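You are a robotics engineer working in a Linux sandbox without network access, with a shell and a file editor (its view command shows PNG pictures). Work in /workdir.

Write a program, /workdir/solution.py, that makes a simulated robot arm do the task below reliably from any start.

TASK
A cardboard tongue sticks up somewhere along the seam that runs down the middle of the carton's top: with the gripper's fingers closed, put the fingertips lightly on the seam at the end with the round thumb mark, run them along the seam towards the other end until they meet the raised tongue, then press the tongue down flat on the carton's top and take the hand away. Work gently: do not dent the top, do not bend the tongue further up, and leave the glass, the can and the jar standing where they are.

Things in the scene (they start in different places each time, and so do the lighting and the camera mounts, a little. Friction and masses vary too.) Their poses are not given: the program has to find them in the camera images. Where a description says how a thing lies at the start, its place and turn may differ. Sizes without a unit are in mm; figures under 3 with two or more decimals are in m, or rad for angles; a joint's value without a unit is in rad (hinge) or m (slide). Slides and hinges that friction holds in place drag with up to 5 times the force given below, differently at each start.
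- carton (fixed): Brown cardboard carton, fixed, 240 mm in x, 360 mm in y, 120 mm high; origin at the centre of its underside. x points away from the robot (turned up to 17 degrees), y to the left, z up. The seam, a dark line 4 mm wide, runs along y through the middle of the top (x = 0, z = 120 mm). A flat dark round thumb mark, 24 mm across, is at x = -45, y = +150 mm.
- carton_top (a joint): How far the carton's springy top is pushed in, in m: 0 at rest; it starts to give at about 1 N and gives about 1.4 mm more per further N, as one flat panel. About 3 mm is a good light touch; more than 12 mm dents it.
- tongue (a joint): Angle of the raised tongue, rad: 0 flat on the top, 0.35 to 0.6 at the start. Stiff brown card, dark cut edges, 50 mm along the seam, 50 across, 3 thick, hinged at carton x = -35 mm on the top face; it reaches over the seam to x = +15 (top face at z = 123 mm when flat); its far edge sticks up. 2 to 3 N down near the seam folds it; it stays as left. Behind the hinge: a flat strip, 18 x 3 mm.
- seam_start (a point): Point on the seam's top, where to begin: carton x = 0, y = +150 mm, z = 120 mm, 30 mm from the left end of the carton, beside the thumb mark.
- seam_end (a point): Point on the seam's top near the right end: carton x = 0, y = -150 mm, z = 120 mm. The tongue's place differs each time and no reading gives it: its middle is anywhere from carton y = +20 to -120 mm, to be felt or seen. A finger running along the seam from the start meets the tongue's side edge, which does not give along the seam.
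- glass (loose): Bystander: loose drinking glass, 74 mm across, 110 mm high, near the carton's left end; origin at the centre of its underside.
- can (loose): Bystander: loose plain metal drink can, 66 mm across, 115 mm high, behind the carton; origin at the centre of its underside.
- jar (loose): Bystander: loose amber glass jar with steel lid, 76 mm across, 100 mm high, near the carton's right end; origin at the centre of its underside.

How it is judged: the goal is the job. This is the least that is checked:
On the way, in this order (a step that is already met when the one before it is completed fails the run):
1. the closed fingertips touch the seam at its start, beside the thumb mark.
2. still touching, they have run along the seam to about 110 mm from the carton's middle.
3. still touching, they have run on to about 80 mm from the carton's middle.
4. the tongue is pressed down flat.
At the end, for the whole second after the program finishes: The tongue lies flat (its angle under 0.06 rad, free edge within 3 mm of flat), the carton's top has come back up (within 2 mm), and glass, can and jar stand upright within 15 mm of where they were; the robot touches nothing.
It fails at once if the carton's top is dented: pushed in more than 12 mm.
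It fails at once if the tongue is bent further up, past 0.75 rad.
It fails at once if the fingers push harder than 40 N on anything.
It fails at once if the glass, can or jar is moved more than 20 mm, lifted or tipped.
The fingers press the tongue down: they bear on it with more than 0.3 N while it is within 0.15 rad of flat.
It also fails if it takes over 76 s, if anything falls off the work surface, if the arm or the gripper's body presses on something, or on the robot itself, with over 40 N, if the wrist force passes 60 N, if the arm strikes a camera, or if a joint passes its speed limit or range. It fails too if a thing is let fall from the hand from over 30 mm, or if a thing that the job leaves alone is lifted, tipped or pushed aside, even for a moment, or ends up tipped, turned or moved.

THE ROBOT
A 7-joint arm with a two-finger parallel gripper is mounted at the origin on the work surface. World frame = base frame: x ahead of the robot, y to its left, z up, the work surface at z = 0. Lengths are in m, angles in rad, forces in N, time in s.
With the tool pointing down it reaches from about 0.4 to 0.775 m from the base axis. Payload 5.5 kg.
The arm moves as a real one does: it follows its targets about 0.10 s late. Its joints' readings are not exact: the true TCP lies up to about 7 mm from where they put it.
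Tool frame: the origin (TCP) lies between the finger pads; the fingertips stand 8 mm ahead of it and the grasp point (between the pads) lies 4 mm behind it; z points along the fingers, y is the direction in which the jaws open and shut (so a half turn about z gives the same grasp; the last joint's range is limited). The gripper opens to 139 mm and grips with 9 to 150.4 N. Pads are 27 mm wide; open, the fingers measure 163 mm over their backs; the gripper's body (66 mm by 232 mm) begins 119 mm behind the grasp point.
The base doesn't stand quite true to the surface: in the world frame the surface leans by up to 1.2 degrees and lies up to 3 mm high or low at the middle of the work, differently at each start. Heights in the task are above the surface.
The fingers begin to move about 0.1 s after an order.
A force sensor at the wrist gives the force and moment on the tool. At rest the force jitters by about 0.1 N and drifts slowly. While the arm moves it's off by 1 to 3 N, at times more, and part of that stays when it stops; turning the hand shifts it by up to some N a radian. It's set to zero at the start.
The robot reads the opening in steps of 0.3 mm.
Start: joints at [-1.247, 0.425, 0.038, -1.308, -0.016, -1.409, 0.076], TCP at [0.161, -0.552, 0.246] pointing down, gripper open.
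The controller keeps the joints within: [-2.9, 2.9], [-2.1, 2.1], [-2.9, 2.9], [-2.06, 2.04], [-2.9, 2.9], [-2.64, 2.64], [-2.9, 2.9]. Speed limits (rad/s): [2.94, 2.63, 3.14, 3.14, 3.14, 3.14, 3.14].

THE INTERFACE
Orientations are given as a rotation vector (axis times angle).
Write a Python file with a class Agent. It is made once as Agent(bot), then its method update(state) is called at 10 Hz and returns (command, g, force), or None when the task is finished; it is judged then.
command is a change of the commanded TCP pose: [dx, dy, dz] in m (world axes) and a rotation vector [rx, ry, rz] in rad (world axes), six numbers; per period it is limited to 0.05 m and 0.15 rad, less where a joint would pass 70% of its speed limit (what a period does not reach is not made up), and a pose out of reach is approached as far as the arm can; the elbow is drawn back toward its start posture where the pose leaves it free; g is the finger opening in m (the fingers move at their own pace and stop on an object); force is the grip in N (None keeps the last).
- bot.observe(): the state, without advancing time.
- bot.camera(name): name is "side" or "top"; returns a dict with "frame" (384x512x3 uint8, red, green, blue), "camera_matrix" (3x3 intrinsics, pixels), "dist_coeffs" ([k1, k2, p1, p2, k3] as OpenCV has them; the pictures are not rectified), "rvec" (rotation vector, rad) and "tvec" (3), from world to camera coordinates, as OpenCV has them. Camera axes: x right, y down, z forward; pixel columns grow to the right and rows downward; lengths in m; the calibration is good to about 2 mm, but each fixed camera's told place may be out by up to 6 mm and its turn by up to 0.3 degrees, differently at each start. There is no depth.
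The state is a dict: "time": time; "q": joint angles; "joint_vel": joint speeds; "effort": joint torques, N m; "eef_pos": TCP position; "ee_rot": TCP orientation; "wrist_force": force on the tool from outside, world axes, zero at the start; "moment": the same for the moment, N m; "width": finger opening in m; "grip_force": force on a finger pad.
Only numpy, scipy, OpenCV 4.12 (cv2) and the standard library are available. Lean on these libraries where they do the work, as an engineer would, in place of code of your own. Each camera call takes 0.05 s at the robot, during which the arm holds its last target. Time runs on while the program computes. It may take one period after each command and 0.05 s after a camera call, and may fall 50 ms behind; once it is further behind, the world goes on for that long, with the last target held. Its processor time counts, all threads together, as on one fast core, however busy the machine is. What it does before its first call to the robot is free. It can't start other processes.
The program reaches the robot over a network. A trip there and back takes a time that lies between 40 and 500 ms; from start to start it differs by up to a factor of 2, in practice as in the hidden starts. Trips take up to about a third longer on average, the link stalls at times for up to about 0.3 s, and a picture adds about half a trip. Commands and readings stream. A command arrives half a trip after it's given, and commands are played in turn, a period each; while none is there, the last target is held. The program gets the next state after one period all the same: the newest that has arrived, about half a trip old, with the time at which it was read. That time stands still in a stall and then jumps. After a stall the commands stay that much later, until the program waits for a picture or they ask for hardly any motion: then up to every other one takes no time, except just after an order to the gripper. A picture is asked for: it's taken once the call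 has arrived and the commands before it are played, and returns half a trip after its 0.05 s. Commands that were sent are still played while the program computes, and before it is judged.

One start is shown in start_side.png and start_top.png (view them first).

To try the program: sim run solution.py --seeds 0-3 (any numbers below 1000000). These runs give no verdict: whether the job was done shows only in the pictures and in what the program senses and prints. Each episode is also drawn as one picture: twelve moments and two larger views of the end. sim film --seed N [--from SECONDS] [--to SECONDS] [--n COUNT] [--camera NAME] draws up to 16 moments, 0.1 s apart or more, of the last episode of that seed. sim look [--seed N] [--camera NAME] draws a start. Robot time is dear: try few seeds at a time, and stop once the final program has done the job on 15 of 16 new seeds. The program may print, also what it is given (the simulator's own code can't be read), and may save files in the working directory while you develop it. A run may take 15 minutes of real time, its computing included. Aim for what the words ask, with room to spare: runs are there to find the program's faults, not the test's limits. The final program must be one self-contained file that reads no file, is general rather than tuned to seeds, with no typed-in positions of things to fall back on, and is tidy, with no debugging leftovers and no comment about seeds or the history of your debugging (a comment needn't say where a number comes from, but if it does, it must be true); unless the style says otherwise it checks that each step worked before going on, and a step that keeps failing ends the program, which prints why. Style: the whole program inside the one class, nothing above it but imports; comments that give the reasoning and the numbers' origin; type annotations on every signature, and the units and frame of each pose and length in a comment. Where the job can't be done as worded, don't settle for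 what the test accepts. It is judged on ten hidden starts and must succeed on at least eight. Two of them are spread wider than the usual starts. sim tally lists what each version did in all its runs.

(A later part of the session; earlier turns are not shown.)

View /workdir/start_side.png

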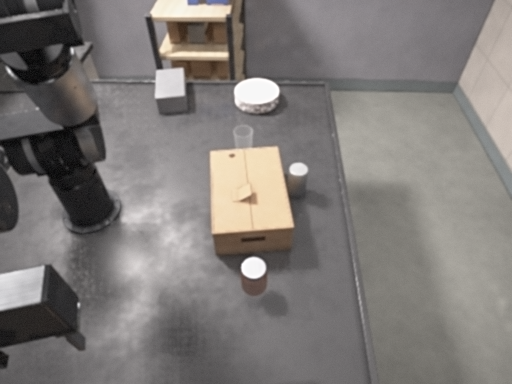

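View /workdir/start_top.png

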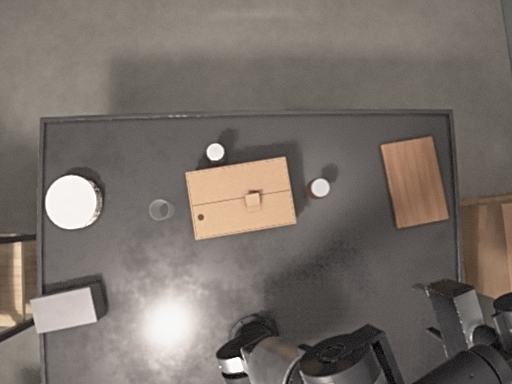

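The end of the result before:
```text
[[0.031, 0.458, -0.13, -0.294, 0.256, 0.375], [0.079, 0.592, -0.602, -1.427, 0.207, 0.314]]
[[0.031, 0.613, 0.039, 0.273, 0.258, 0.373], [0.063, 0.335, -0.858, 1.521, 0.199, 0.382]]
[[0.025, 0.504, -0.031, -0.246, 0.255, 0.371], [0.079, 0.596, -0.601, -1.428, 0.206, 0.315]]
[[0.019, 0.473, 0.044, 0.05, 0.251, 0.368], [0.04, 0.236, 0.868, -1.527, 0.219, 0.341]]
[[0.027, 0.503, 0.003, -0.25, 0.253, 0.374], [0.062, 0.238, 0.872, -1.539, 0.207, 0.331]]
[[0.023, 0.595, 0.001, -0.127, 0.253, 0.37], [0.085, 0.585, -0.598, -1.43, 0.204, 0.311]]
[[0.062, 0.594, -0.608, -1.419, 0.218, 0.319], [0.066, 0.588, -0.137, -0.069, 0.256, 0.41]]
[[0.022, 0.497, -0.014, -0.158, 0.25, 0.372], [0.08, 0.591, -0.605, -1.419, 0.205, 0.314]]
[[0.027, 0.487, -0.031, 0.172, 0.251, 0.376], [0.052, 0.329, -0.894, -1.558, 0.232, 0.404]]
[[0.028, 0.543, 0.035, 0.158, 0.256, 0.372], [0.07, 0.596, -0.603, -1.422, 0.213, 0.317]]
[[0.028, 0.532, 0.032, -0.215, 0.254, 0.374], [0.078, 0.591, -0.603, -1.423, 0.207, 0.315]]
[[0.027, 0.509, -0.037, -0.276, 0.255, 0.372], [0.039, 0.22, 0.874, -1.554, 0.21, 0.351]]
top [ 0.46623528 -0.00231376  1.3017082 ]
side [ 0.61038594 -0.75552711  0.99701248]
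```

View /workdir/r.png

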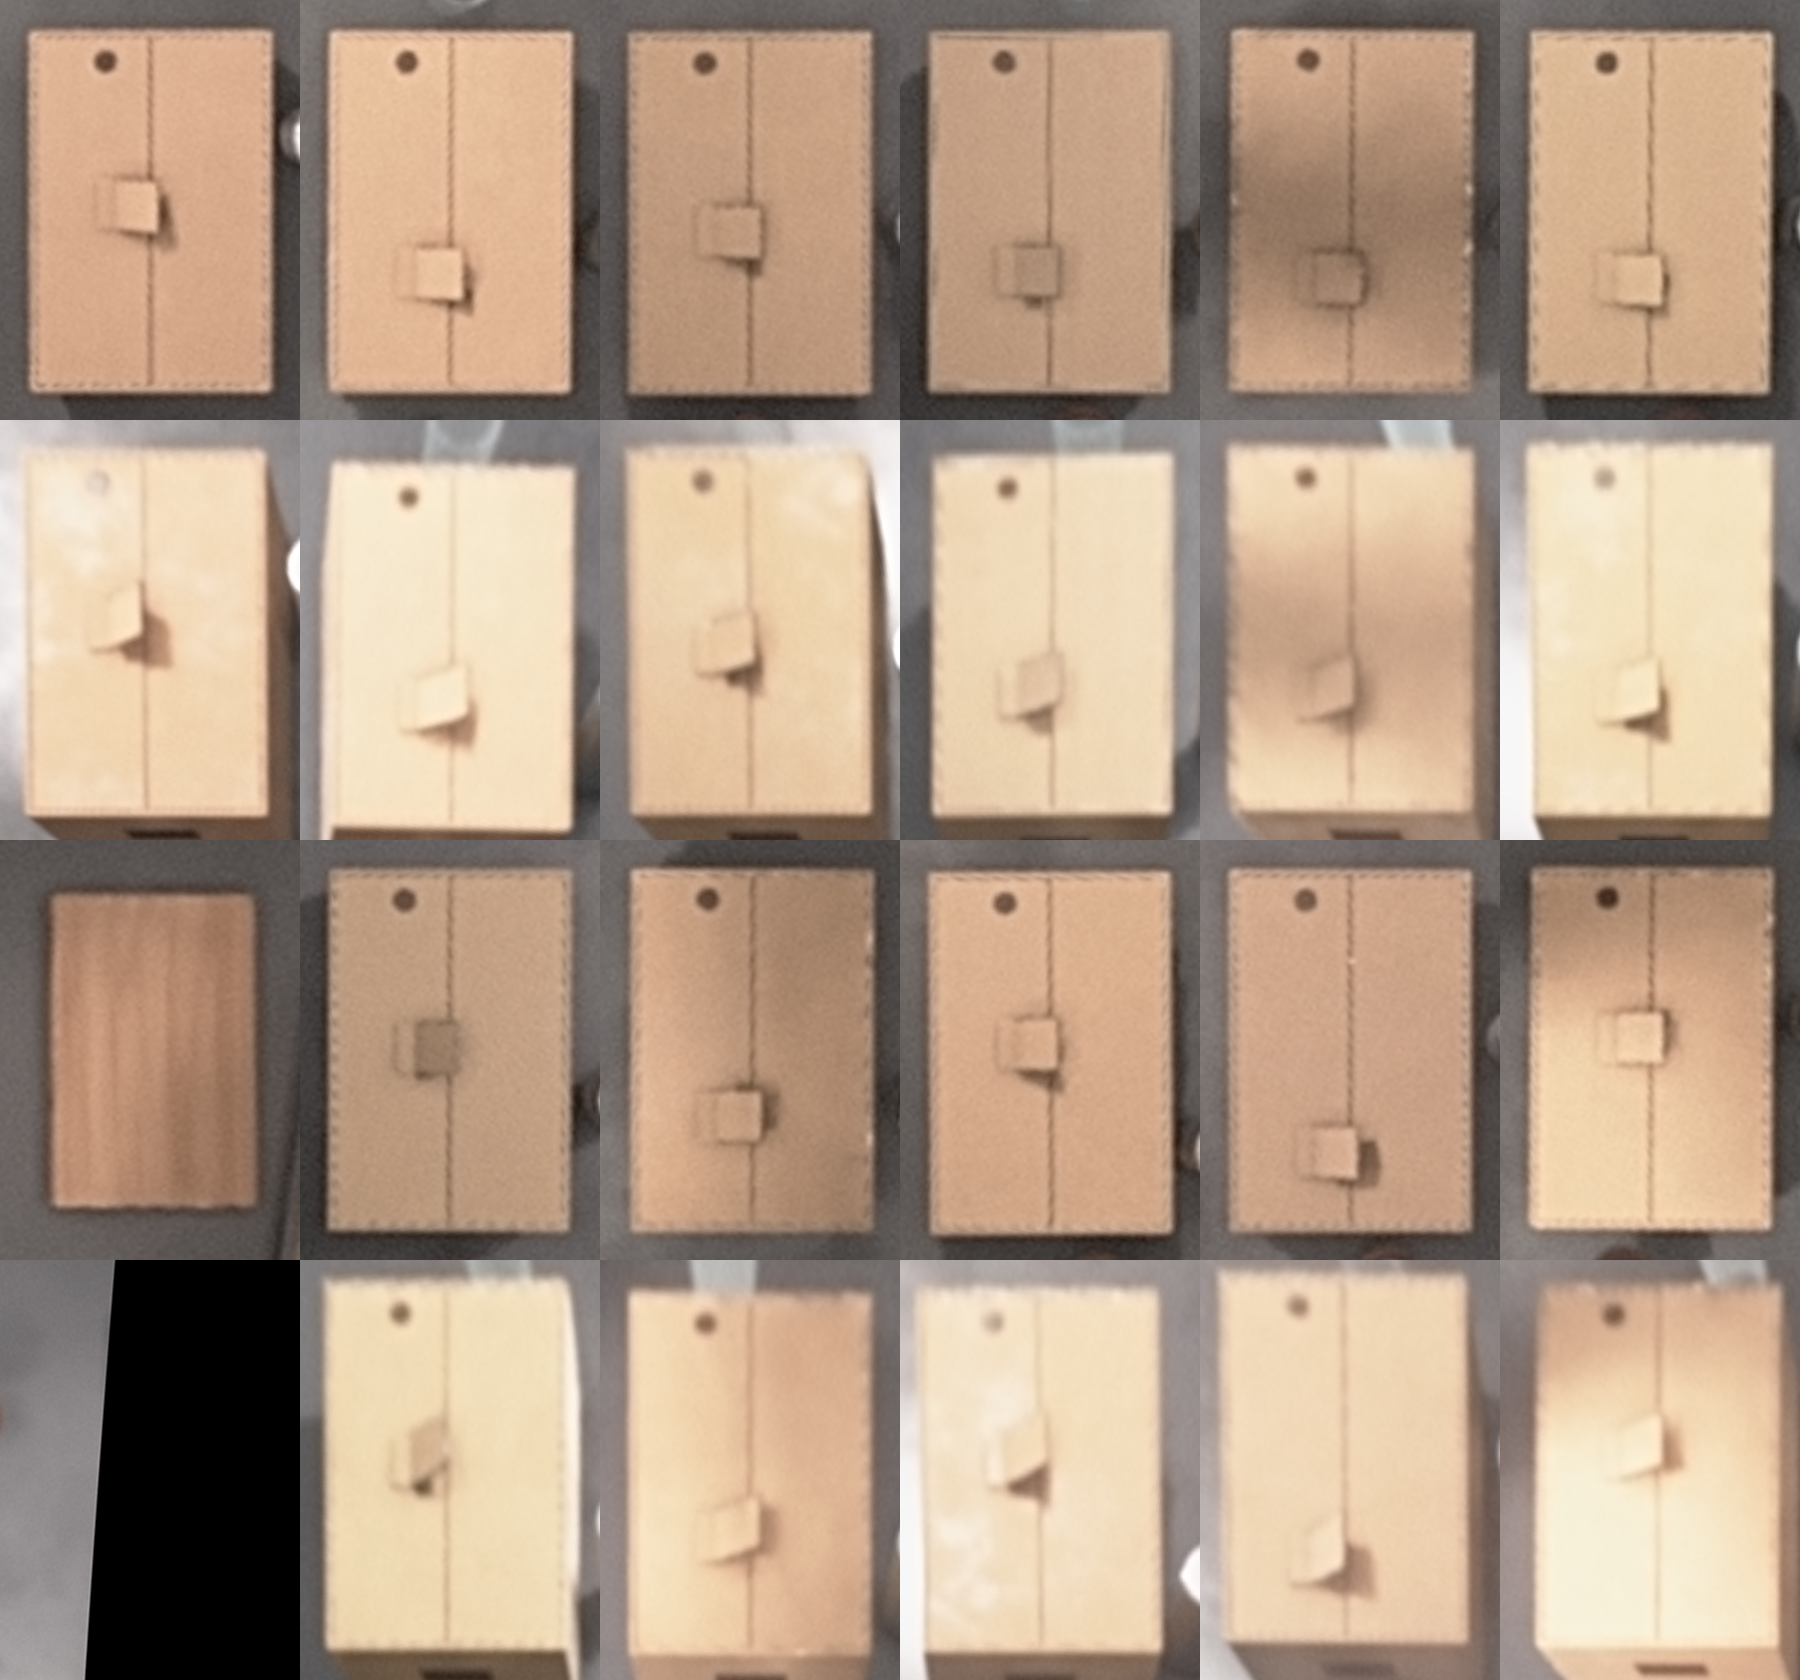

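```bash
cd /workdir; cat > exp1.py <<'E'
import pickle, time, numpy as np, cv2
from scipy.spatial.transform import Rotation as R
def proj(c,P):
    return cv2.projectPoints(np.asarray(P,float).reshape(-1,1,3),c['rvec'],c['tvec'],c['camera_matrix'],c['dist_coeffs'])[0].reshape(-1,2)
def plan(c,pose,xs,ys):
    gx,gy=np.meshgrid(xs,ys)
    P=R.from_euler('z',pose[2]).apply(np.c_[gx.ravel(),gy.ravel(),np.zeros(gx.size)])+[pose[0],pose[1],.12]
    return cv2.remap(c['frame'].astype(np.float32),proj(c,P).reshape(*gx.shape,2).astype(np.float32),None,cv2.INTER_LINEAR)
def find(c):
    s=.004; xs=np.arange(.15,.95,s); ys=np.arange(-.55,.55,s)
    im=plan(c,(0,0,0),xs,ys); b=im[...,0]-im[...,2]
    gx,gy=np.meshgrid(np.arange(-45,46)*s,np.arange(-56,57)*s); best=[]
    for a in np.radians(np.arange(-24,25,2)):
        u=gx*np.cos(a)+gy*np.sin(a); v=-gx*np.sin(a)+gy*np.cos(a)
        t=np.clip(np.minimum(.12-abs(u),.18-abs(v))/s+.5,0,1).astype(np.float32)
        _,m,_,(i,j)=cv2.minMaxLoc(cv2.matchTemplate(b,t,cv2.TM_CCOEFF_NORMED))
        best.append((m,xs[i+45],ys[j+56],a))
    return max(best)
class Agent:
    def __init__(s, bot):
        s.bot=bot; s.gen=s.run(); s.log=[]; s.pics={}; s.ph=''
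    def update(s, st):
        s.st=st
        try: c=next(s.gen)
        except StopIteration:
            pickle.dump((s.log,s.pics,s.pose),open(f'data/e{time.time_ns()}.pkl','wb')); return None
        s.log.append((s.ph,st,s.p.copy()))
        return c,0.0,20.
    def step(s,d,r=np.zeros(3)):
        s.p=s.p+d
        return np.r_[d,r]
    def wait(s,n):
        for _ in range(n): yield np.zeros(6)
    def go(s,d,v):
        n=int(np.ceil(np.linalg.norm(d)/v*10))
        for _ in range(n): yield s.step(np.array(d)/n)
    def pic(s,n):
        s.pics[n]=({k:s.bot.camera(k) for k in('side','top')},s.bot.observe())
    def run(s):
        s.p=s.st['eef_pos'].copy(); s.pic('start')
        m,x,y,a=find(s.pics['start'][0]['top']); s.pose=(x,y,a); print(m,s.pose)
        C=R.from_euler('z',a); goal=C.apply([0,.15,0])+[x,y,.17]
        Rg=R.from_euler('z',a-np.pi/2)*R.from_euler('x',np.pi)
        rv=(Rg*R.from_rotvec(s.st['ee_rot']).inv()).as_rotvec()
        pol=lambda p:np.array([np.hypot(p[0],p[1]),np.arctan2(p[1],p[0]),p[2]])
        A,B=pol(s.p),pol(goal+[0,0,.05]); n=45; u0=0; s.ph='move'
        for i in range(1,n+1):
            u=.5-.5*np.cos(np.pi*i/n); r,t,z=A+(B-A)*u
            yield s.step(np.array([r*np.cos(t),r*np.sin(t),z])-s.p,rv*(u-u0)); u0=u
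        yield from s.go([0,0,-.065],.05); s.ph='hover'
        yield from s.wait(15); s.pic('hover'); yield from s.wait(5)
        f0=s.st['wrist_force']; s.ph='down'
        while s.st['wrist_force'][2]-f0[2]<2.2 and s.p[2]>.112: yield s.step(np.array([0,0,-.0004]))
        s.ph='rest'; yield from s.wait(15); s.pic('touch'); yield from s.wait(5)
        f1=s.st['wrist_force']; e=C.apply([0,-1,0])
        for k in range(8):
            s.ph='slide'
            for i in range(30):
                if -(s.st['wrist_force']-f1)@e>7 or s.st['wrist_force'][2]-f0[2]>7: break
                yield s.step(e*.0012)
            else:
                s.ph='pause'; yield from s.wait(12); continue
            break
        s.ph='met'; yield from s.wait(10); s.pic('met')
        s.ph='back'; yield from s.go(-e*.012,.02); yield from s.wait(10)
        s.ph='up';yield from s.go([0,0,.012],.005); yield from s.go([0,0,.035],.03); yield from s.go(e*.045,.03); yield from s.wait(12)
        f0=s.st['wrist_force']; s.ph='press'
        while s.st['wrist_force'][2]-f0[2]<5.5 and s.p[2]>.112: yield s.step(np.array([0,0,-.0004]))
        s.ph='hold'; yield from s.wait(10); s.pic('press')
        s.ph='up';yield from s.go([0,0,.012],.005); yield from s.go([0,0,.06],.05);yield from s.wait(10); s.pic('end')
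E
sim run exp1.py --seeds 0; ls pics
cat > pl.py <<'E'
import pickle,glob,sys,numpy as np,cv2
from scipy.spatial.transform import Rotation as R
from exp1 import proj
log,pics,pose=pickle.load(open(sorted(glob.glob('data/e*.pkl'))[-1],'rb'))
C=R.from_euler('z',pose[2]).inv()
for i,(ph,st,p) in enumerate(log):
    if i%3==0: print(f"{st['time']:6.2f} {ph:6}",np.round(C.apply(p-[*pose[:2],0])*1e3,1),np.round(C.apply(st['eef_pos']-p)*1e3,1),np.round(C.apply(st['wrist_force']),2),np.round(C.apply(st['moment']),2),st['width'])
ims=[]
for n,(cs,st) in pics.items():
    if n=='start':continue
    c=cs['side']; u,v=proj(c,st['eef_pos']-[0,0,.008])[0]
    im=cv2.resize(cv2.getRectSubPix(c['frame'],(61,91),(u,v-15)),None,fx=6,fy=6,interpolation=cv2.INTER_CUBIC)[:,:,::-1].copy()
    cv2.circle(im,(183,273+90),2,(0,0,255),-1); ims.append(im)
cv2.imwrite('r.png',np.hstack(ims))
E
python3 pl.py; python3 -c "import matplotlib"
```

View /workdir/r.png

```text
seed 0: ran (56.08 s, 0.29 s of it while the program computed)
  peaks (forces smoothed over 0.04 s; joint_speed as a share of its limit): {'wrist_N': 27.74, 'joint_speed': 0.21}
  printed:
    0.9790346622467041 (np.float64(0.4580000000000003), np.float64(-0.12999999999999967), np.float64(-0.2792526803190927))
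seed 0 drawn, picture: /workdir/pics/film_13_0.png
1 run
film_13_0.png
look_1.png
  0.00 move   [-168.4 -486.8  246.1] [-0.7 -0.6  0. ] [0. 0. 0.] [-0. -0. -0.] 0.1386
  1.21 move   [-157.6 -478.2  245.6] [-11.5  -9.2   0.5] [-0.02 -0.09 -0.09] [ 0.   -0.01  0.  ] 0.1386
  1.48 move   [-135.3 -458.8  244.6] [-29.6 -25.3   1.4] [-0.48 -0.13  0.03] [-0.03  0.04 -0.  ] 0.080696
  1.81 move   [-104.  -428.   243.1] [-41.4 -40.    2.4] [-0.58 -0.01 -0.49] [-0.04  0.02 -0.  ] 0.001848
  2.09 move   [ -67.9 -385.3  241.1] [-51.2 -58.2   3.1] [-0.25 -0.19 -0.35] [-0.02  0.04 -0.  ] 0.000308
  2.39 move   [ -31.3 -331.2  238.8] [-57.9 -80.3   3.8] [-0.62 -1.13 -0.77] [-0.06  0.05  0.01] 0.000308
  2.71 move   [   1.  -267.5  236.2] [-50.9 -92.9   4.2] [-0.29  0.29 -0.92] [-0.02 -0.01  0.  ] 0.000308
  2.97 move   [  25.5 -197.5  233.5] [ -44.9 -112.7    4.8] [0.39 0.29 0.56] [-0.02 -0.02  0.  ] 0.000308
  3.25 move   [  39.9 -125.2  230.8] [ -30.8 -122.5    5.1] [ 0.53 -0.45  0.29] [-0.01 -0.04  0.  ] 0.000308
  3.59 move   [ 44.2 -55.4 228.2] [ -11.2 -111.1    4.6] [-0.06  0.29 -0.17] [ 0.02 -0.05  0.  ] 0.000308
  3.86 move   [ 40.    7.9 225.8] [   2.4 -110.4    4.7] [ 0.72  0.15 -0.31] [ 0.02 -0.05  0.  ] 0.000308
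  4.17 move   [ 30.2  61.4 223.7] [ 13.4 -92.    4.1] [ 0.71 -0.78  0.06] [ 0.04 -0.04 -0.  ] 0.000308
  4.48 move   [ 18.3 102.9 222. ] [ 18.5 -73.7   3.5] [ 0.12  0.49 -0.64] [ 0.03 -0.04 -0.  ] 0.000308
  4.80 move   [  7.8 131.6 220.8] [ 17.3 -50.7   2.7] [ 0.19 -0.18 -0.59] [ 0.05 -0.03  0.01] 0.000308
  5.09 move   [  1.3 147.1 220.1] [ 12.5 -30.3   1.9] [-0.02  0.27 -0.88] [ 0.06 -0.02  0.  ] 0.000308
  5.39 move   [  0. 150. 215.] [  4.6 -10.7   5.9] [-0.03  0.5  -0.42] [ 0.06 -0.03 -0.01] 0.000308
  5.67 move   [  0. 150. 200.] [ 0.4 -1.2 20.5] [0.57 0.35 0.24] [ 0.07 -0.03  0.  ] 0.000308
  6.00 move   [  0. 150. 185.] [ 0.1 -0.4 24.3] [0.88 0.57 0.27] [ 0.02 -0.03  0.  ] 0.000308
  6.26 move   [  0. 150. 170.] [-0.1 -0.2 25.9] [ 0.01 -0.45  0.  ] [ 0.03 -0.03 -0.  ] 0.000308
  6.59 move   [  0. 150. 155.] [-0.  -0.1 24.3] [ 0.2  -0.12 -0.37] [ 0.03 -0.04  0.  ] 0.000308
  6.86 hover  [  0. 150. 155.] [-0.  -0.1 11. ] [ 0.42 -0.09  0.3 ] [ 0.03 -0.03 -0.  ] 0.000308
  7.20 hover  [  0. 150. 155.] [-0.6 -0.3 -0.3] [0.27 0.28 0.06] [ 0.03 -0.04 -0.  ] 0.000308
  7.50 hover  [  0. 150. 155.] [-0.1 -0.2  0.6] [ 0.62 -0.15 -0.02] [ 0.03 -0.05 -0.  ] 0.000308
  7.79 hover  [  0. 150. 155.] [ 0.  -0.1  0.3] [ 0.62  0.24 -0.33] [ 0.03 -0.04 -0.  ] 0.000308
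  8.09 hover  [  0. 150. 155.] [ 0.2 -0.   0.4] [ 0.54  0.29 -0.08] [ 0.03 -0.04  0.01] 0.000308
  9.27 hover  [  0. 150. 155.] [-0.1 -0.1  0.3] [0.69 0.17 0.03] [ 0.04 -0.03  0.  ] 0.000308
  9.57 down   [  0.  150.  154.6] [ 0.1 -0.2  0.9] [ 0.59 -0.02  0.04] [ 0.02 -0.04  0.  ] 0.000308
  9.82 down   [  0.  150.  153.4] [-0.1 -0.1  1.9] [ 0.58 -0.05 -0.21] [ 0.03 -0.04 -0.  ] 0.000308
 10.15 down   [  0.  150.  152.2] [-0.5 -0.3  2.4] [ 0.4   0.13 -0.12] [ 0.03 -0.04  0.  ] 0.000308
 10.47 down   [  0. 150. 151.] [0.2 0.  2.4] [ 0.6  -0.1   0.07] [ 0.03 -0.03  0.  ] 0.000308
 10.75 down   [  0.  150.  149.8] [-0.  -0.1  2.3] [ 0.18 -0.08  0.17] [ 0.03 -0.04  0.01] 0.000308
 11.04 down   [  0.  150.  148.6] [-0.  -0.1  2.3] [0.38 0.01 0.02] [ 0.03 -0.03  0.  ] 0.000308
 11.32 down   [  0.  150.  147.4] [-0.1 -0.1  2.3] [ 0.   -0.19 -0.2 ] [ 0.02 -0.03 -0.  ] 0.000308
 11.63 down   [  0.  150.  146.2] [-0.1 -0.1  2.3] [ 0.17 -0.24  0.14] [ 0.02 -0.02  0.01] 0.000308
 11.97 down   [  0. 150. 145.] [-0.1 -0.1  2.2] [ 0.46  0.15 -0.22] [ 0.03 -0.04  0.  ] 0.000308
 12.28 down   [  0.  150.  143.8] [-0.1 -0.1  2.1] [ 0.41  0.   -0.2 ] [ 0.03 -0.03  0.  ] 0.000308
 12.56 down   [  0.  150.  142.6] [-0.1 -0.1  2.2] [ 0.34  0.21 -0.06] [ 0.03 -0.03  0.  ] 0.000308
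 12.87 down   [  0.  150.  141.4] [-0.1 -0.1  2.2] [0.42 0.04 0.1 ] [ 0.05 -0.03 -0.  ] 0.000308
 13.15 down   [  0.  150.  140.2] [-0.1 -0.1  2.2] [ 0.79 -0.   -0.01] [ 0.03 -0.04 -0.  ] 0.000308
 13.47 down   [  0. 150. 139.] [-0.1 -0.1  2.1] [ 0.06 -0.17  0.06] [ 0.02 -0.03  0.  ] 0.000308
 13.76 down   [  0.  150.  137.8] [-0.1 -0.1  2.2] [ 0.39 -0.08 -0.06] [ 0.03 -0.04 -0.  ] 0.000308
 14.06 down   [  0.  150.  136.6] [-0.1 -0.1  2.2] [0.16 0.23 0.11] [ 0.03 -0.03 -0.  ] 0.000308
 14.36 down   [  0.  150.  135.4] [-0.1 -0.1  2.2] [ 0.19 -0.08  0.03] [ 0.03 -0.03  0.01] 0.000308
 14.66 down   [  0.  150.  134.2] [-0.1 -0.1  2.2] [ 0.12 -0.2  -0.17] [ 0.02 -0.04 -0.  ] 0.000308
 14.96 down   [  0. 150. 133.] [-0.1 -0.1  2.2] [0.28 0.05 0.03] [ 0.02 -0.03  0.01] 0.000308
 15.22 down   [  0.  150.  131.8] [-0.1 -0.1  2.3] [ 0.23 -0.04  0.3 ] [ 0.02 -0.03 -0.01] 0.000308
 15.57 down   [  0.  150.  130.6] [-0.1 -0.1  2.2] [ 0.43 -0.18  0.19] [ 0.02 -0.03  0.  ] 0.000308
 15.84 down   [  0.  150.  129.4] [-0.  -0.1  2.4] [0.06 0.16 1.34] [0.05 0.05 0.01] 0.000308
 16.18 rest   [  0.  150.  128.6] [-0.  -0.1  1.8] [-0.22  0.18  2.59] [0.09 0.09 0.  ] 0.000308
 16.40 rest   [  0.  150.  128.6] [-0.  -0.1  0.9] [-0.55 -0.03  3.16] [0.12 0.12 0.  ] 0.000308
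 16.76 rest   [  0.  150.  128.6] [-0.  -0.1  0.4] [-0.08  0.65  3.42] [0.18 0.06 0.01] 0.000308
 17.07 rest   [  0.  150.  128.6] [-0.1 -0.1  0.4] [0.47 0.65 3.31] [ 0.26 -0.06 -0.01] 0.000308
 17.37 rest   [  0.  150.  128.6] [-0.1 -0.1  0.3] [1.1  1.07 3.4 ] [ 0.37 -0.27  0.  ] 0.000308
 17.68 rest   [  0.  150.  128.6] [-0.1 -0.1  0.2] [1.95 1.35 3.33] [ 0.48 -0.48 -0.01] 0.000308
 18.88 rest   [  0.  150.  128.6] [-0.  -0.1  0.2] [-0.47  0.8   3.41] [0.34 0.18 0.01] 0.000308
 19.18 slide  [ -0.  147.6 128.6] [-0.   2.3  0.3] [-0.26  1.18  3.43] [0.37 0.13 0.01] 0.000308
 19.48 slide  [ -0.  144.  128.6] [-0.   5.9  0.3] [0.2  2.33 3.11] [ 0.69 -0.02  0.01] 0.000308
 19.79 slide  [ -0.  140.4 128.6] [-0.3  5.8 -0.1] [0.59 2.76 3.7 ] [ 0.81 -0.19  0.01] 0.000308
 20.05 slide  [ -0.  136.8 128.6] [-0.3  5.9  0.3] [-0.    2.34  3.15] [0.74 0.01 0.02] 0.000308
 20.36 slide  [ -0.  133.2 128.6] [-0.1  5.8  0.3] [0.13 2.35 3.24] [ 0.72 -0.04  0.01] 0.000308
 20.68 slide  [ -0.  129.6 128.6] [-0.1  5.5  0.4] [0.81 2.36 3.09] [ 0.73 -0.06  0.02] 0.000308
 20.99 slide  [ -0.  126.  128.6] [-0.1  5.4  0.4] [0.31 2.27 3.34] [ 0.72 -0.05  0.01] 0.000308
 21.26 slide  [ -0.  122.4 128.6] [-0.1  5.8  0.4] [0.65 2.41 3.49] [ 0.71 -0.06  0.01] 0.000308
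 21.56 slide  [ -0.  118.8 128.6] [-0.1  5.8  0.4] [0.23 2.6  3.03] [ 0.72 -0.05  0.02] 0.000308
 21.88 slide  [ -0.  115.2 128.6] [-0.1  5.5  0.4] [0.41 2.4  3.64] [ 0.7  -0.05  0.02] 0.000308
 22.15 pause  [ -0.  114.  128.6] [-0.1  3.5  0.4] [0.16 2.47 2.95] [ 0.69 -0.05  0.02] 0.000308
 22.47 pause  [ -0.  114.  128.6] [-0.1 -0.1  0.4] [0.14 2.2  2.98] [ 0.67 -0.05  0.02] 0.000308
 22.79 pause  [ -0.  114.  128.6] [-0.1 -0.3  0.4] [0.37 2.73 3.08] [ 0.76 -0.04  0.02] 0.000308
 23.06 pause  [ -0.  114.  128.6] [-0.1 -0.4  0.3] [0.62 1.49 3.25] [ 0.48 -0.14  0.01] 0.000308
 23.38 slide  [ -0.  111.6 128.6] [-0.1  2.   0.4] [ 0.64 -0.01  3.1 ] [ 0.02 -0.11  0.  ] 0.000308
 23.69 slide  [ -0.  108.  128.6] [-0.1  5.5  0.3] [-0.01  2.35  3.31] [ 0.74 -0.01  0.01] 0.000308
 23.98 slide  [ -0.  104.4 128.6] [-0.   6.1  0.3] [0.39 2.39 3.17] [ 0.7  -0.05  0.02] 0.000308
 24.06 slide  [ -0.  100.8 128.6] [-0.   8.6  0.3] [0.33 2.37 2.59] [ 0.68 -0.05  0.  ] 0.000308
 24.59 slide  [ -0.   97.2 128.6] [-0.1  7.4  0.3] [0.66 2.62 3.78] [ 0.7  -0.07  0.02] 0.000308
 24.89 slide  [ -0.   93.6 128.6] [-0.1  7.1  0.4] [0.22 2.43 2.86] [ 0.66 -0.04  0.02] 0.000308
 25.16 slide  [ -0.   90.  128.6] [-0.1  7.5  0.4] [0.45 1.95 3.11] [ 0.67 -0.05  0.01] 0.000308
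 25.46 slide  [ -0.   86.4 128.6] [-0.1  7.5  0.4] [0.06 2.29 2.77] [ 0.67 -0.05  0.01] 0.000308
 25.78 slide  [ -0.   82.8 128.6] [-0.1  7.2  0.4] [0.37 2.52 3.24] [ 0.65 -0.05  0.01] 0.000308
 26.09 slide  [ -0.   79.2 128.6] [-0.1  7.1  0.4] [0.43 1.94 3.19] [ 0.64 -0.05  0.01] 0.000308
 26.38 pause  [ -0.   78.  128.6] [-0.1  4.9  0.4] [0.63 1.84 2.96] [ 0.64 -0.04  0.01] 0.000308
 26.66 pause  [ -0.   78.  128.6] [-0.1  1.5  0.4] [0.14 2.46 3.11] [ 0.63 -0.04  0.01] 0.000308
 26.92 pause  [ -0.   78.  128.6] [-0.1 -0.4  0.4] [0.41 1.97 2.79] [ 0.66 -0.04  0.02] 0.000308
 27.26 pause  [ -0.   78.  128.6] [-0.1 -0.4  0.4] [0.87 0.51 2.64] [ 0.19 -0.16  0.  ] 0.000308
 27.58 slide  [ -0.   75.6 128.6] [-0.1  2.   0.4] [ 0.81 -0.87  2.88] [-0.18 -0.13  0.  ] 0.000308
 27.88 slide  [ -0.   72.  128.6] [-0.1  5.5  0.4] [0.38 2.26 2.88] [ 0.68 -0.06  0.01] 0.000308
 28.18 slide  [ -0.   68.4 128.6] [-0.   5.9  0.3] [0.31 2.28 2.75] [ 0.65 -0.05  0.01] 0.000308
 28.42 slide  [ -0.   64.8 128.6] [-0.   6.2  0.3] [0.01 2.12 3.33] [ 0.63 -0.05  0.02] 0.000308
 28.79 slide  [ -0.   61.2 128.6] [-0.1  5.7  0.4] [0.41 2.19 2.83] [ 0.61 -0.04  0.01] 0.000308
 29.09 slide  [ -0.   57.6 128.6] [-0.1  6.8  0.4] [0.55 2.01 2.8 ] [ 0.61 -0.04  0.01] 0.000308
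 29.38 slide  [ -0.   54.  128.6] [-0.1  6.9  0.4] [0.47 1.81 2.6 ] [ 0.6  -0.05  0.01] 0.000308
 29.68 slide  [ -0.   50.4 128.6] [-0.1  6.9  0.4] [0.31 2.13 2.33] [ 0.61 -0.05  0.01] 0.000308
 29.98 slide  [ -0.   46.8 128.6] [-0.1  6.9  0.4] [0.64 2.49 2.87] [ 0.58 -0.04  0.02] 0.000308
 30.15 slide  [ -0.   43.2 128.6] [-0.1  8.5  0.4] [0.21 1.84 2.99] [ 0.59 -0.04  0.01] 0.000308
 30.54 pause  [ -0.   42.  128.6] [-0.1  5.   0.4] [0.56 1.91 2.83] [ 0.58 -0.05  0.01] 0.000308
 30.87 pause  [ -0.   42.  128.6] [-0.1  1.1  0.4] [0.32 1.96 3.04] [ 0.57 -0.05  0.01] 0.000308
 31.18 pause  [ -0.   42.  128.6] [-0.1 -0.4  0.4] [0.46 2.1  2.72] [ 0.65 -0.08  0.02] 0.000308
 31.48 pause  [ -0.   42.  128.6] [-0.1 -0.4  0.4] [0.87 0.32 2.77] [ 0.11 -0.15  0.  ] 0.000308
 31.78 slide  [ -0.   39.6 128.6] [-0.1  2.1  0.4] [ 0.64 -0.67  2.63] [-0.16 -0.12 -0.01] 0.000308
 32.06 slide  [ -0.   36.  128.6] [-0.1  5.7  0.4] [ 0.49 -0.27  2.9 ] [-0.08 -0.11 -0.01] 0.000308
 32.34 slide  [ -0.   32.4 128.6] [-0.   7.   0.3] [0.36 1.87 2.49] [ 0.57 -0.01  0.01] 0.000308
 32.69 met    [ -0.   31.2 128.6] [0.2 6.3 0.3] [-0.6  14.17  5.64] [ 3.8   0.18 -0.11] 0.000308
 32.99 met    [ -0.   31.2 128.6] [0.4 5.6 0.3] [-1.04 26.53  8.55] [ 7.    0.37 -0.2 ] 0.000308
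 33.23 met    [ -0.   31.2 128.6] [0.4 5.7 0.4] [-0.56 25.09  8.25] [ 6.51  0.23 -0.21] 0.000308
 33.58 back   [ -0.   32.9 128.6] [0.4 4.  0.3] [-0.6  24.54  8.5 ] [ 6.3   0.26 -0.2 ] 0.000308
 34.70 back   [ -0.   38.1 128.6] [ 0.4 -1.2  0.3] [-0.55 23.84  8.54] [ 6.15  0.22 -0.2 ] 0.000308
 34.98 back   [ -0.   43.2 128.6] [ 0.3 -5.8  0.4] [-0.54 12.34  4.29] [ 3.23  0.2  -0.15] 0.000308
 35.27 back   [ -0.   43.2 128.6] [ 0.3 -4.7  0.6] [-0.13 -2.32  2.46] [-0.52  0.03 -0.01] 0.000308
 35.59 back   [ -0.   43.2 128.6] [ 0.1 -0.4  0.5] [ 1.35 -1.97  2.46] [-0.44 -0.33 -0.01] 0.000308
 35.89 back   [ -0.   43.2 128.6] [-0.  -0.3  0.6] [ 1.21 -1.95  2.52] [-0.47 -0.28 -0.02] 0.000308
 36.19 up     [ -0.   43.2 129.6] [-0.  -0.2 -0.5] [ 1.05 -1.83  2.82] [-0.48 -0.27 -0.02] 0.000308
 36.51 up     [ -0.   43.2 131.1] [-0.1 -0.1 -2. ] [ 1.45 -1.85  2.55] [-0.4  -0.29 -0.01] 0.000308
 36.77 up     [ -0.   43.2 132.6] [-0.3  0.  -2.9] [ 1.6  -0.94  1.99] [-0.16 -0.42 -0.02] 0.000308
 37.08 up     [ -0.   43.2 134.1] [-0.5  0.2 -2.3] [ 0.44 -0.29  0.08] [ 0.01 -0.04 -0.  ] 0.000308
 37.41 up     [ -0.   43.2 135.6] [-0.2  0.1 -1.9] [0.68 0.04 0.03] [ 0.02 -0.04  0.  ] 0.000308
 37.67 up     [ -0.   43.2 137.1] [-0.1  0.1 -2. ] [ 0.5  -0.29  0.07] [ 0.01 -0.03  0.  ] 0.000308
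 38.01 up     [ -0.   43.2 138.6] [-0.1  0.1 -2. ] [ 0.4   0.13 -0.14] [ 0.03 -0.03  0.  ] 0.000308
 38.32 up     [ -0.   43.2 140.1] [-0.1  0.1 -1.9] [ 0.6   0.17 -0.08] [ 0.03 -0.04 -0.  ] 0.000308
 38.58 up     [ -0.   43.2 146.4] [-0.1 -0.1 -6.9] [ 0.41  0.04 -0.1 ] [ 0.02 -0.03 -0.  ] 0.000308
 38.81 up     [ -0.   43.2 155.2] [ -0.1  -0.1 -14.6] [ 0.42  0.09 -0.22] [ 0.02 -0.03 -0.  ] 0.000308
 39.20 up     [ -0.   43.2 163.9] [ -0.1  -0.1 -14.9] [-0.25  0.21 -0.71] [ 0.02 -0.01 -0.  ] 0.000308
 39.51 up     [ -0.   43.2 172.7] [ -0.   -0.1 -14.8] [ 0.03  0.04 -0.38] [ 0.03 -0.02 -0.  ] 0.000308
 39.79 up     [ -0.   37.6 175.6] [-0.1  5.5 -9.5] [ 0.01 -0.22 -0.05] [ 0.03 -0.03 -0.  ] 0.000308
 40.09 up     [ -0.   29.1 175.6] [-0.  13.9 -0.8] [-0.02  0.27 -0.05] [ 0.06 -0.01  0.  ] 0.000308
 40.41 up     [ -0.   20.7 175.6] [ 0.5 14.6  0.8] [0.   0.22 0.02] [ 0.03 -0.03 -0.  ] 0.000308
 40.69 up     [ -0.   12.3 175.6] [ 0.1 14.9  0.6] [ 0.59 -0.19  0.34] [ 0.03 -0.03  0.  ] 0.000308
 40.95 up     [ -0.    3.8 175.6] [-0.3 16.1  0.4] [ 0.18 -0.19 -0.16] [ 0.02 -0.03  0.  ] 0.000308
 41.32 up     [ -0.   -1.8 175.6] [-0.3 11.5  0.4] [ 0.76  0.37 -0.01] [ 0.02 -0.05  0.  ] 0.000308
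 41.55 up     [ -0.   -1.8 175.6] [-0.2  4.9  0.5] [0.12 0.18 0.1 ] [ 0.04 -0.03  0.  ] 0.000308
 41.90 up     [ -0.   -1.8 175.6] [-0.2 -0.6  0.5] [ 0.47 -0.09 -0.02] [ 0.02 -0.03  0.  ] 0.000308
 42.22 up     [ -0.   -1.8 175.6] [0.1 0.2 0.4] [ 0.48  0.41 -0.1 ] [ 0.03 -0.04 -0.  ] 0.000308
 42.48 press  [ -0.   -1.8 175.2] [-0.1 -0.1  0.5] [ 0.75 -0.11 -0.19] [ 0.01 -0.03  0.  ] 0.000308
 42.77 press  [ -0.   -1.8 174. ] [-0.2 -0.1  1.5] [ 0.58  0.09 -0.06] [ 0.01 -0.04  0.  ] 0.000308
 43.11 press  [ -0.   -1.8 172.8] [-0.  -0.1  2.3] [ 0.21  0.27 -0.01] [ 0.01 -0.03  0.  ] 0.000308
 43.42 press  [ -0.   -1.8 171.6] [ 0.1 -0.1  2.7] [ 0.39  0.11 -0.13] [ 0.02 -0.02 -0.  ] 0.000308
 43.71 press  [ -0.   -1.8 170.4] [ 0.  -0.1  2.4] [ 0.49  0.07 -0.09] [ 0.03 -0.02  0.  ] 0.000308
 44.00 press  [ -0.   -1.8 169.2] [-0.  -0.1  2.2] [ 0.42 -0.1   0.07] [ 0.01 -0.03  0.  ] 0.000308
 44.25 press  [ -0.   -1.8 168. ] [-0.  -0.1  2.6] [ 0.62  0.01 -0.01] [ 0.02 -0.03  0.  ] 0.000308
 44.60 press  [ -0.   -1.8 166.8] [-0.1 -0.1  2.3] [ 0.34 -0.06 -0.13] [ 0.02 -0.03 -0.  ] 0.000308
 44.90 press  [ -0.   -1.8 165.6] [-0.1 -0.1  2.3] [0.2  0.03 0.21] [ 0.01 -0.03 -0.  ] 0.000308
 45.18 press  [ -0.   -1.8 164.4] [-0.1 -0.1  2.4] [ 0.52 -0.11 -0.01] [ 0.01 -0.04  0.  ] 0.000308
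 45.48 press  [ -0.   -1.8 163.2] [-0.1 -0.1  2.4] [ 0.18 -0.31  0.03] [ 0.01 -0.03  0.  ] 0.000308
 45.81 press  [ -0.   -1.8 162. ] [-0.1 -0.2  2.3] [ 0.29 -0.1   0.12] [ 0.02 -0.03 -0.  ] 0.000308
 46.09 press  [ -0.   -1.8 160.8] [-0.  -0.2  2.4] [ 0.33 -0.12  0.06] [ 0.02 -0.04 -0.  ] 0.000308
 46.37 press  [ -0.   -1.8 159.6] [-0.  -0.2  2.5] [ 0.29  0.12 -0.06] [ 0.01 -0.03  0.01] 0.000308
 46.69 press  [ -0.   -1.8 158.4] [-0.  -0.3  2.4] [0.28 0.05 0.15] [ 0.02 -0.03 -0.  ] 0.000308
 47.02 press  [ -0.   -1.8 157.2] [-0.1 -0.2  2.3] [0.21 0.04 0.16] [ 0.03 -0.03 -0.  ] 0.000308
 47.28 hold   [ -0.   -1.8 156.8] [ 0.2 -0.2  1.9] [-0.24  0.4   6.33] [0.08 0.13 0.  ] 0.000308
 47.61 hold   [ -0.   -1.8 156.8] [ 0.7 -0.2  0.9] [1.09 0.28 6.81] [ 0.1  -0.33 -0.01] 0.000308
 47.91 hold   [ -0.   -1.8 156.8] [ 0.7 -0.2  0.8] [1.37 0.27 6.87] [ 0.13 -0.32 -0.01] 0.000308
 48.16 up     [ -0.   -1.8 157.3] [ 0.7 -0.2  0.3] [1.26 0.29 7.09] [ 0.16 -0.33  0.  ] 0.000308
 49.37 up     [ -0.   -1.8 158.8] [ 0.8 -0.2 -1.2] [1.3  0.2  7.21] [ 0.05 -0.34 -0.01] 0.000308
 49.68 up     [ -0.   -1.8 160.3] [ 0.7 -0.1 -2.6] [ 2.36 -0.38  4.84] [-0.11 -0.65 -0.  ] 0.000308
 49.92 up     [ -0.   -1.8 161.8] [-0.8 -0.1 -3.4] [ 0.34  0.05 -0.4 ] [ 0.01 -0.02  0.01] 0.000308
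 50.25 up     [ -0.   -1.8 163.3] [-0.2  0.1 -2.1] [0.61 0.06 0.08] [ 0.02 -0.03  0.  ] 0.000308
 50.58 up     [ -0.   -1.8 164.8] [-0.1 -0.  -1.8] [0.48 0.09 0.05] [ 0.02 -0.03 -0.  ] 0.000308
 50.83 up     [ -0.   -1.8 166.3] [-0.1 -0.1 -2.1] [ 0.45  0.09 -0.02] [ 0.02 -0.04  0.  ] 0.000308
 51.14 up     [ -0.   -1.8 167.8] [-0.1 -0.1 -2.3] [-0.09  0.07 -0.2 ] [ 0.01 -0.03 -0.01] 0.000308
 51.48 up     [ -0.   -1.8 173.8] [-0.1 -0.1 -6.5] [ 0.24  0.39 -0.54] [ 0.03 -0.03 -0.  ] 0.000308
 51.78 up     [ -0.   -1.8 188.8] [ -0.1  -0.1 -20. ] [ 0.49  0.24 -0.14] [ 0.02 -0.04 -0.01] 0.000308
 52.07 up     [ -0.   -1.8 203.8] [  0.1  -0.1 -24.3] [ 0.45  0.23 -0.29] [ 0.02 -0.04  0.  ] 0.000308
 52.37 up     [ -0.   -1.8 218.8] [ -0.   -0.1 -24.3] [ 0.24 -0.17 -0.59] [ 0.02 -0.02  0.  ] 0.000308
 52.67 up     [ -0.   -1.8 228.8] [ -0.   -0.1 -19.4] [ 0.71  0.46 -0.52] [ 0.01 -0.04  0.  ] 0.000308
 52.96 up     [ -0.   -1.8 228.8] [-0.  -0.1 -4.8] [ 0.49 -0.29  0.4 ] [ 0.02 -0.03 -0.  ] 0.000308
 53.27 up     [ -0.   -1.8 228.8] [ 0.2 -0.1  0.7] [ 0.36 -0.09  0.19] [ 0.02 -0.02  0.  ] 0.000308
 53.58 up     [ -0.   -1.8 228.8] [ 0.2 -0.1  0.7] [ 0.2   0.1  -0.02] [ 0.02 -0.03 -0.  ] 0.000308
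Traceback (most recent call last):
  File "<string>", line 1, in <module>
    import matplotlib
ModuleNotFoundError: No module named 'matplotlib'
```

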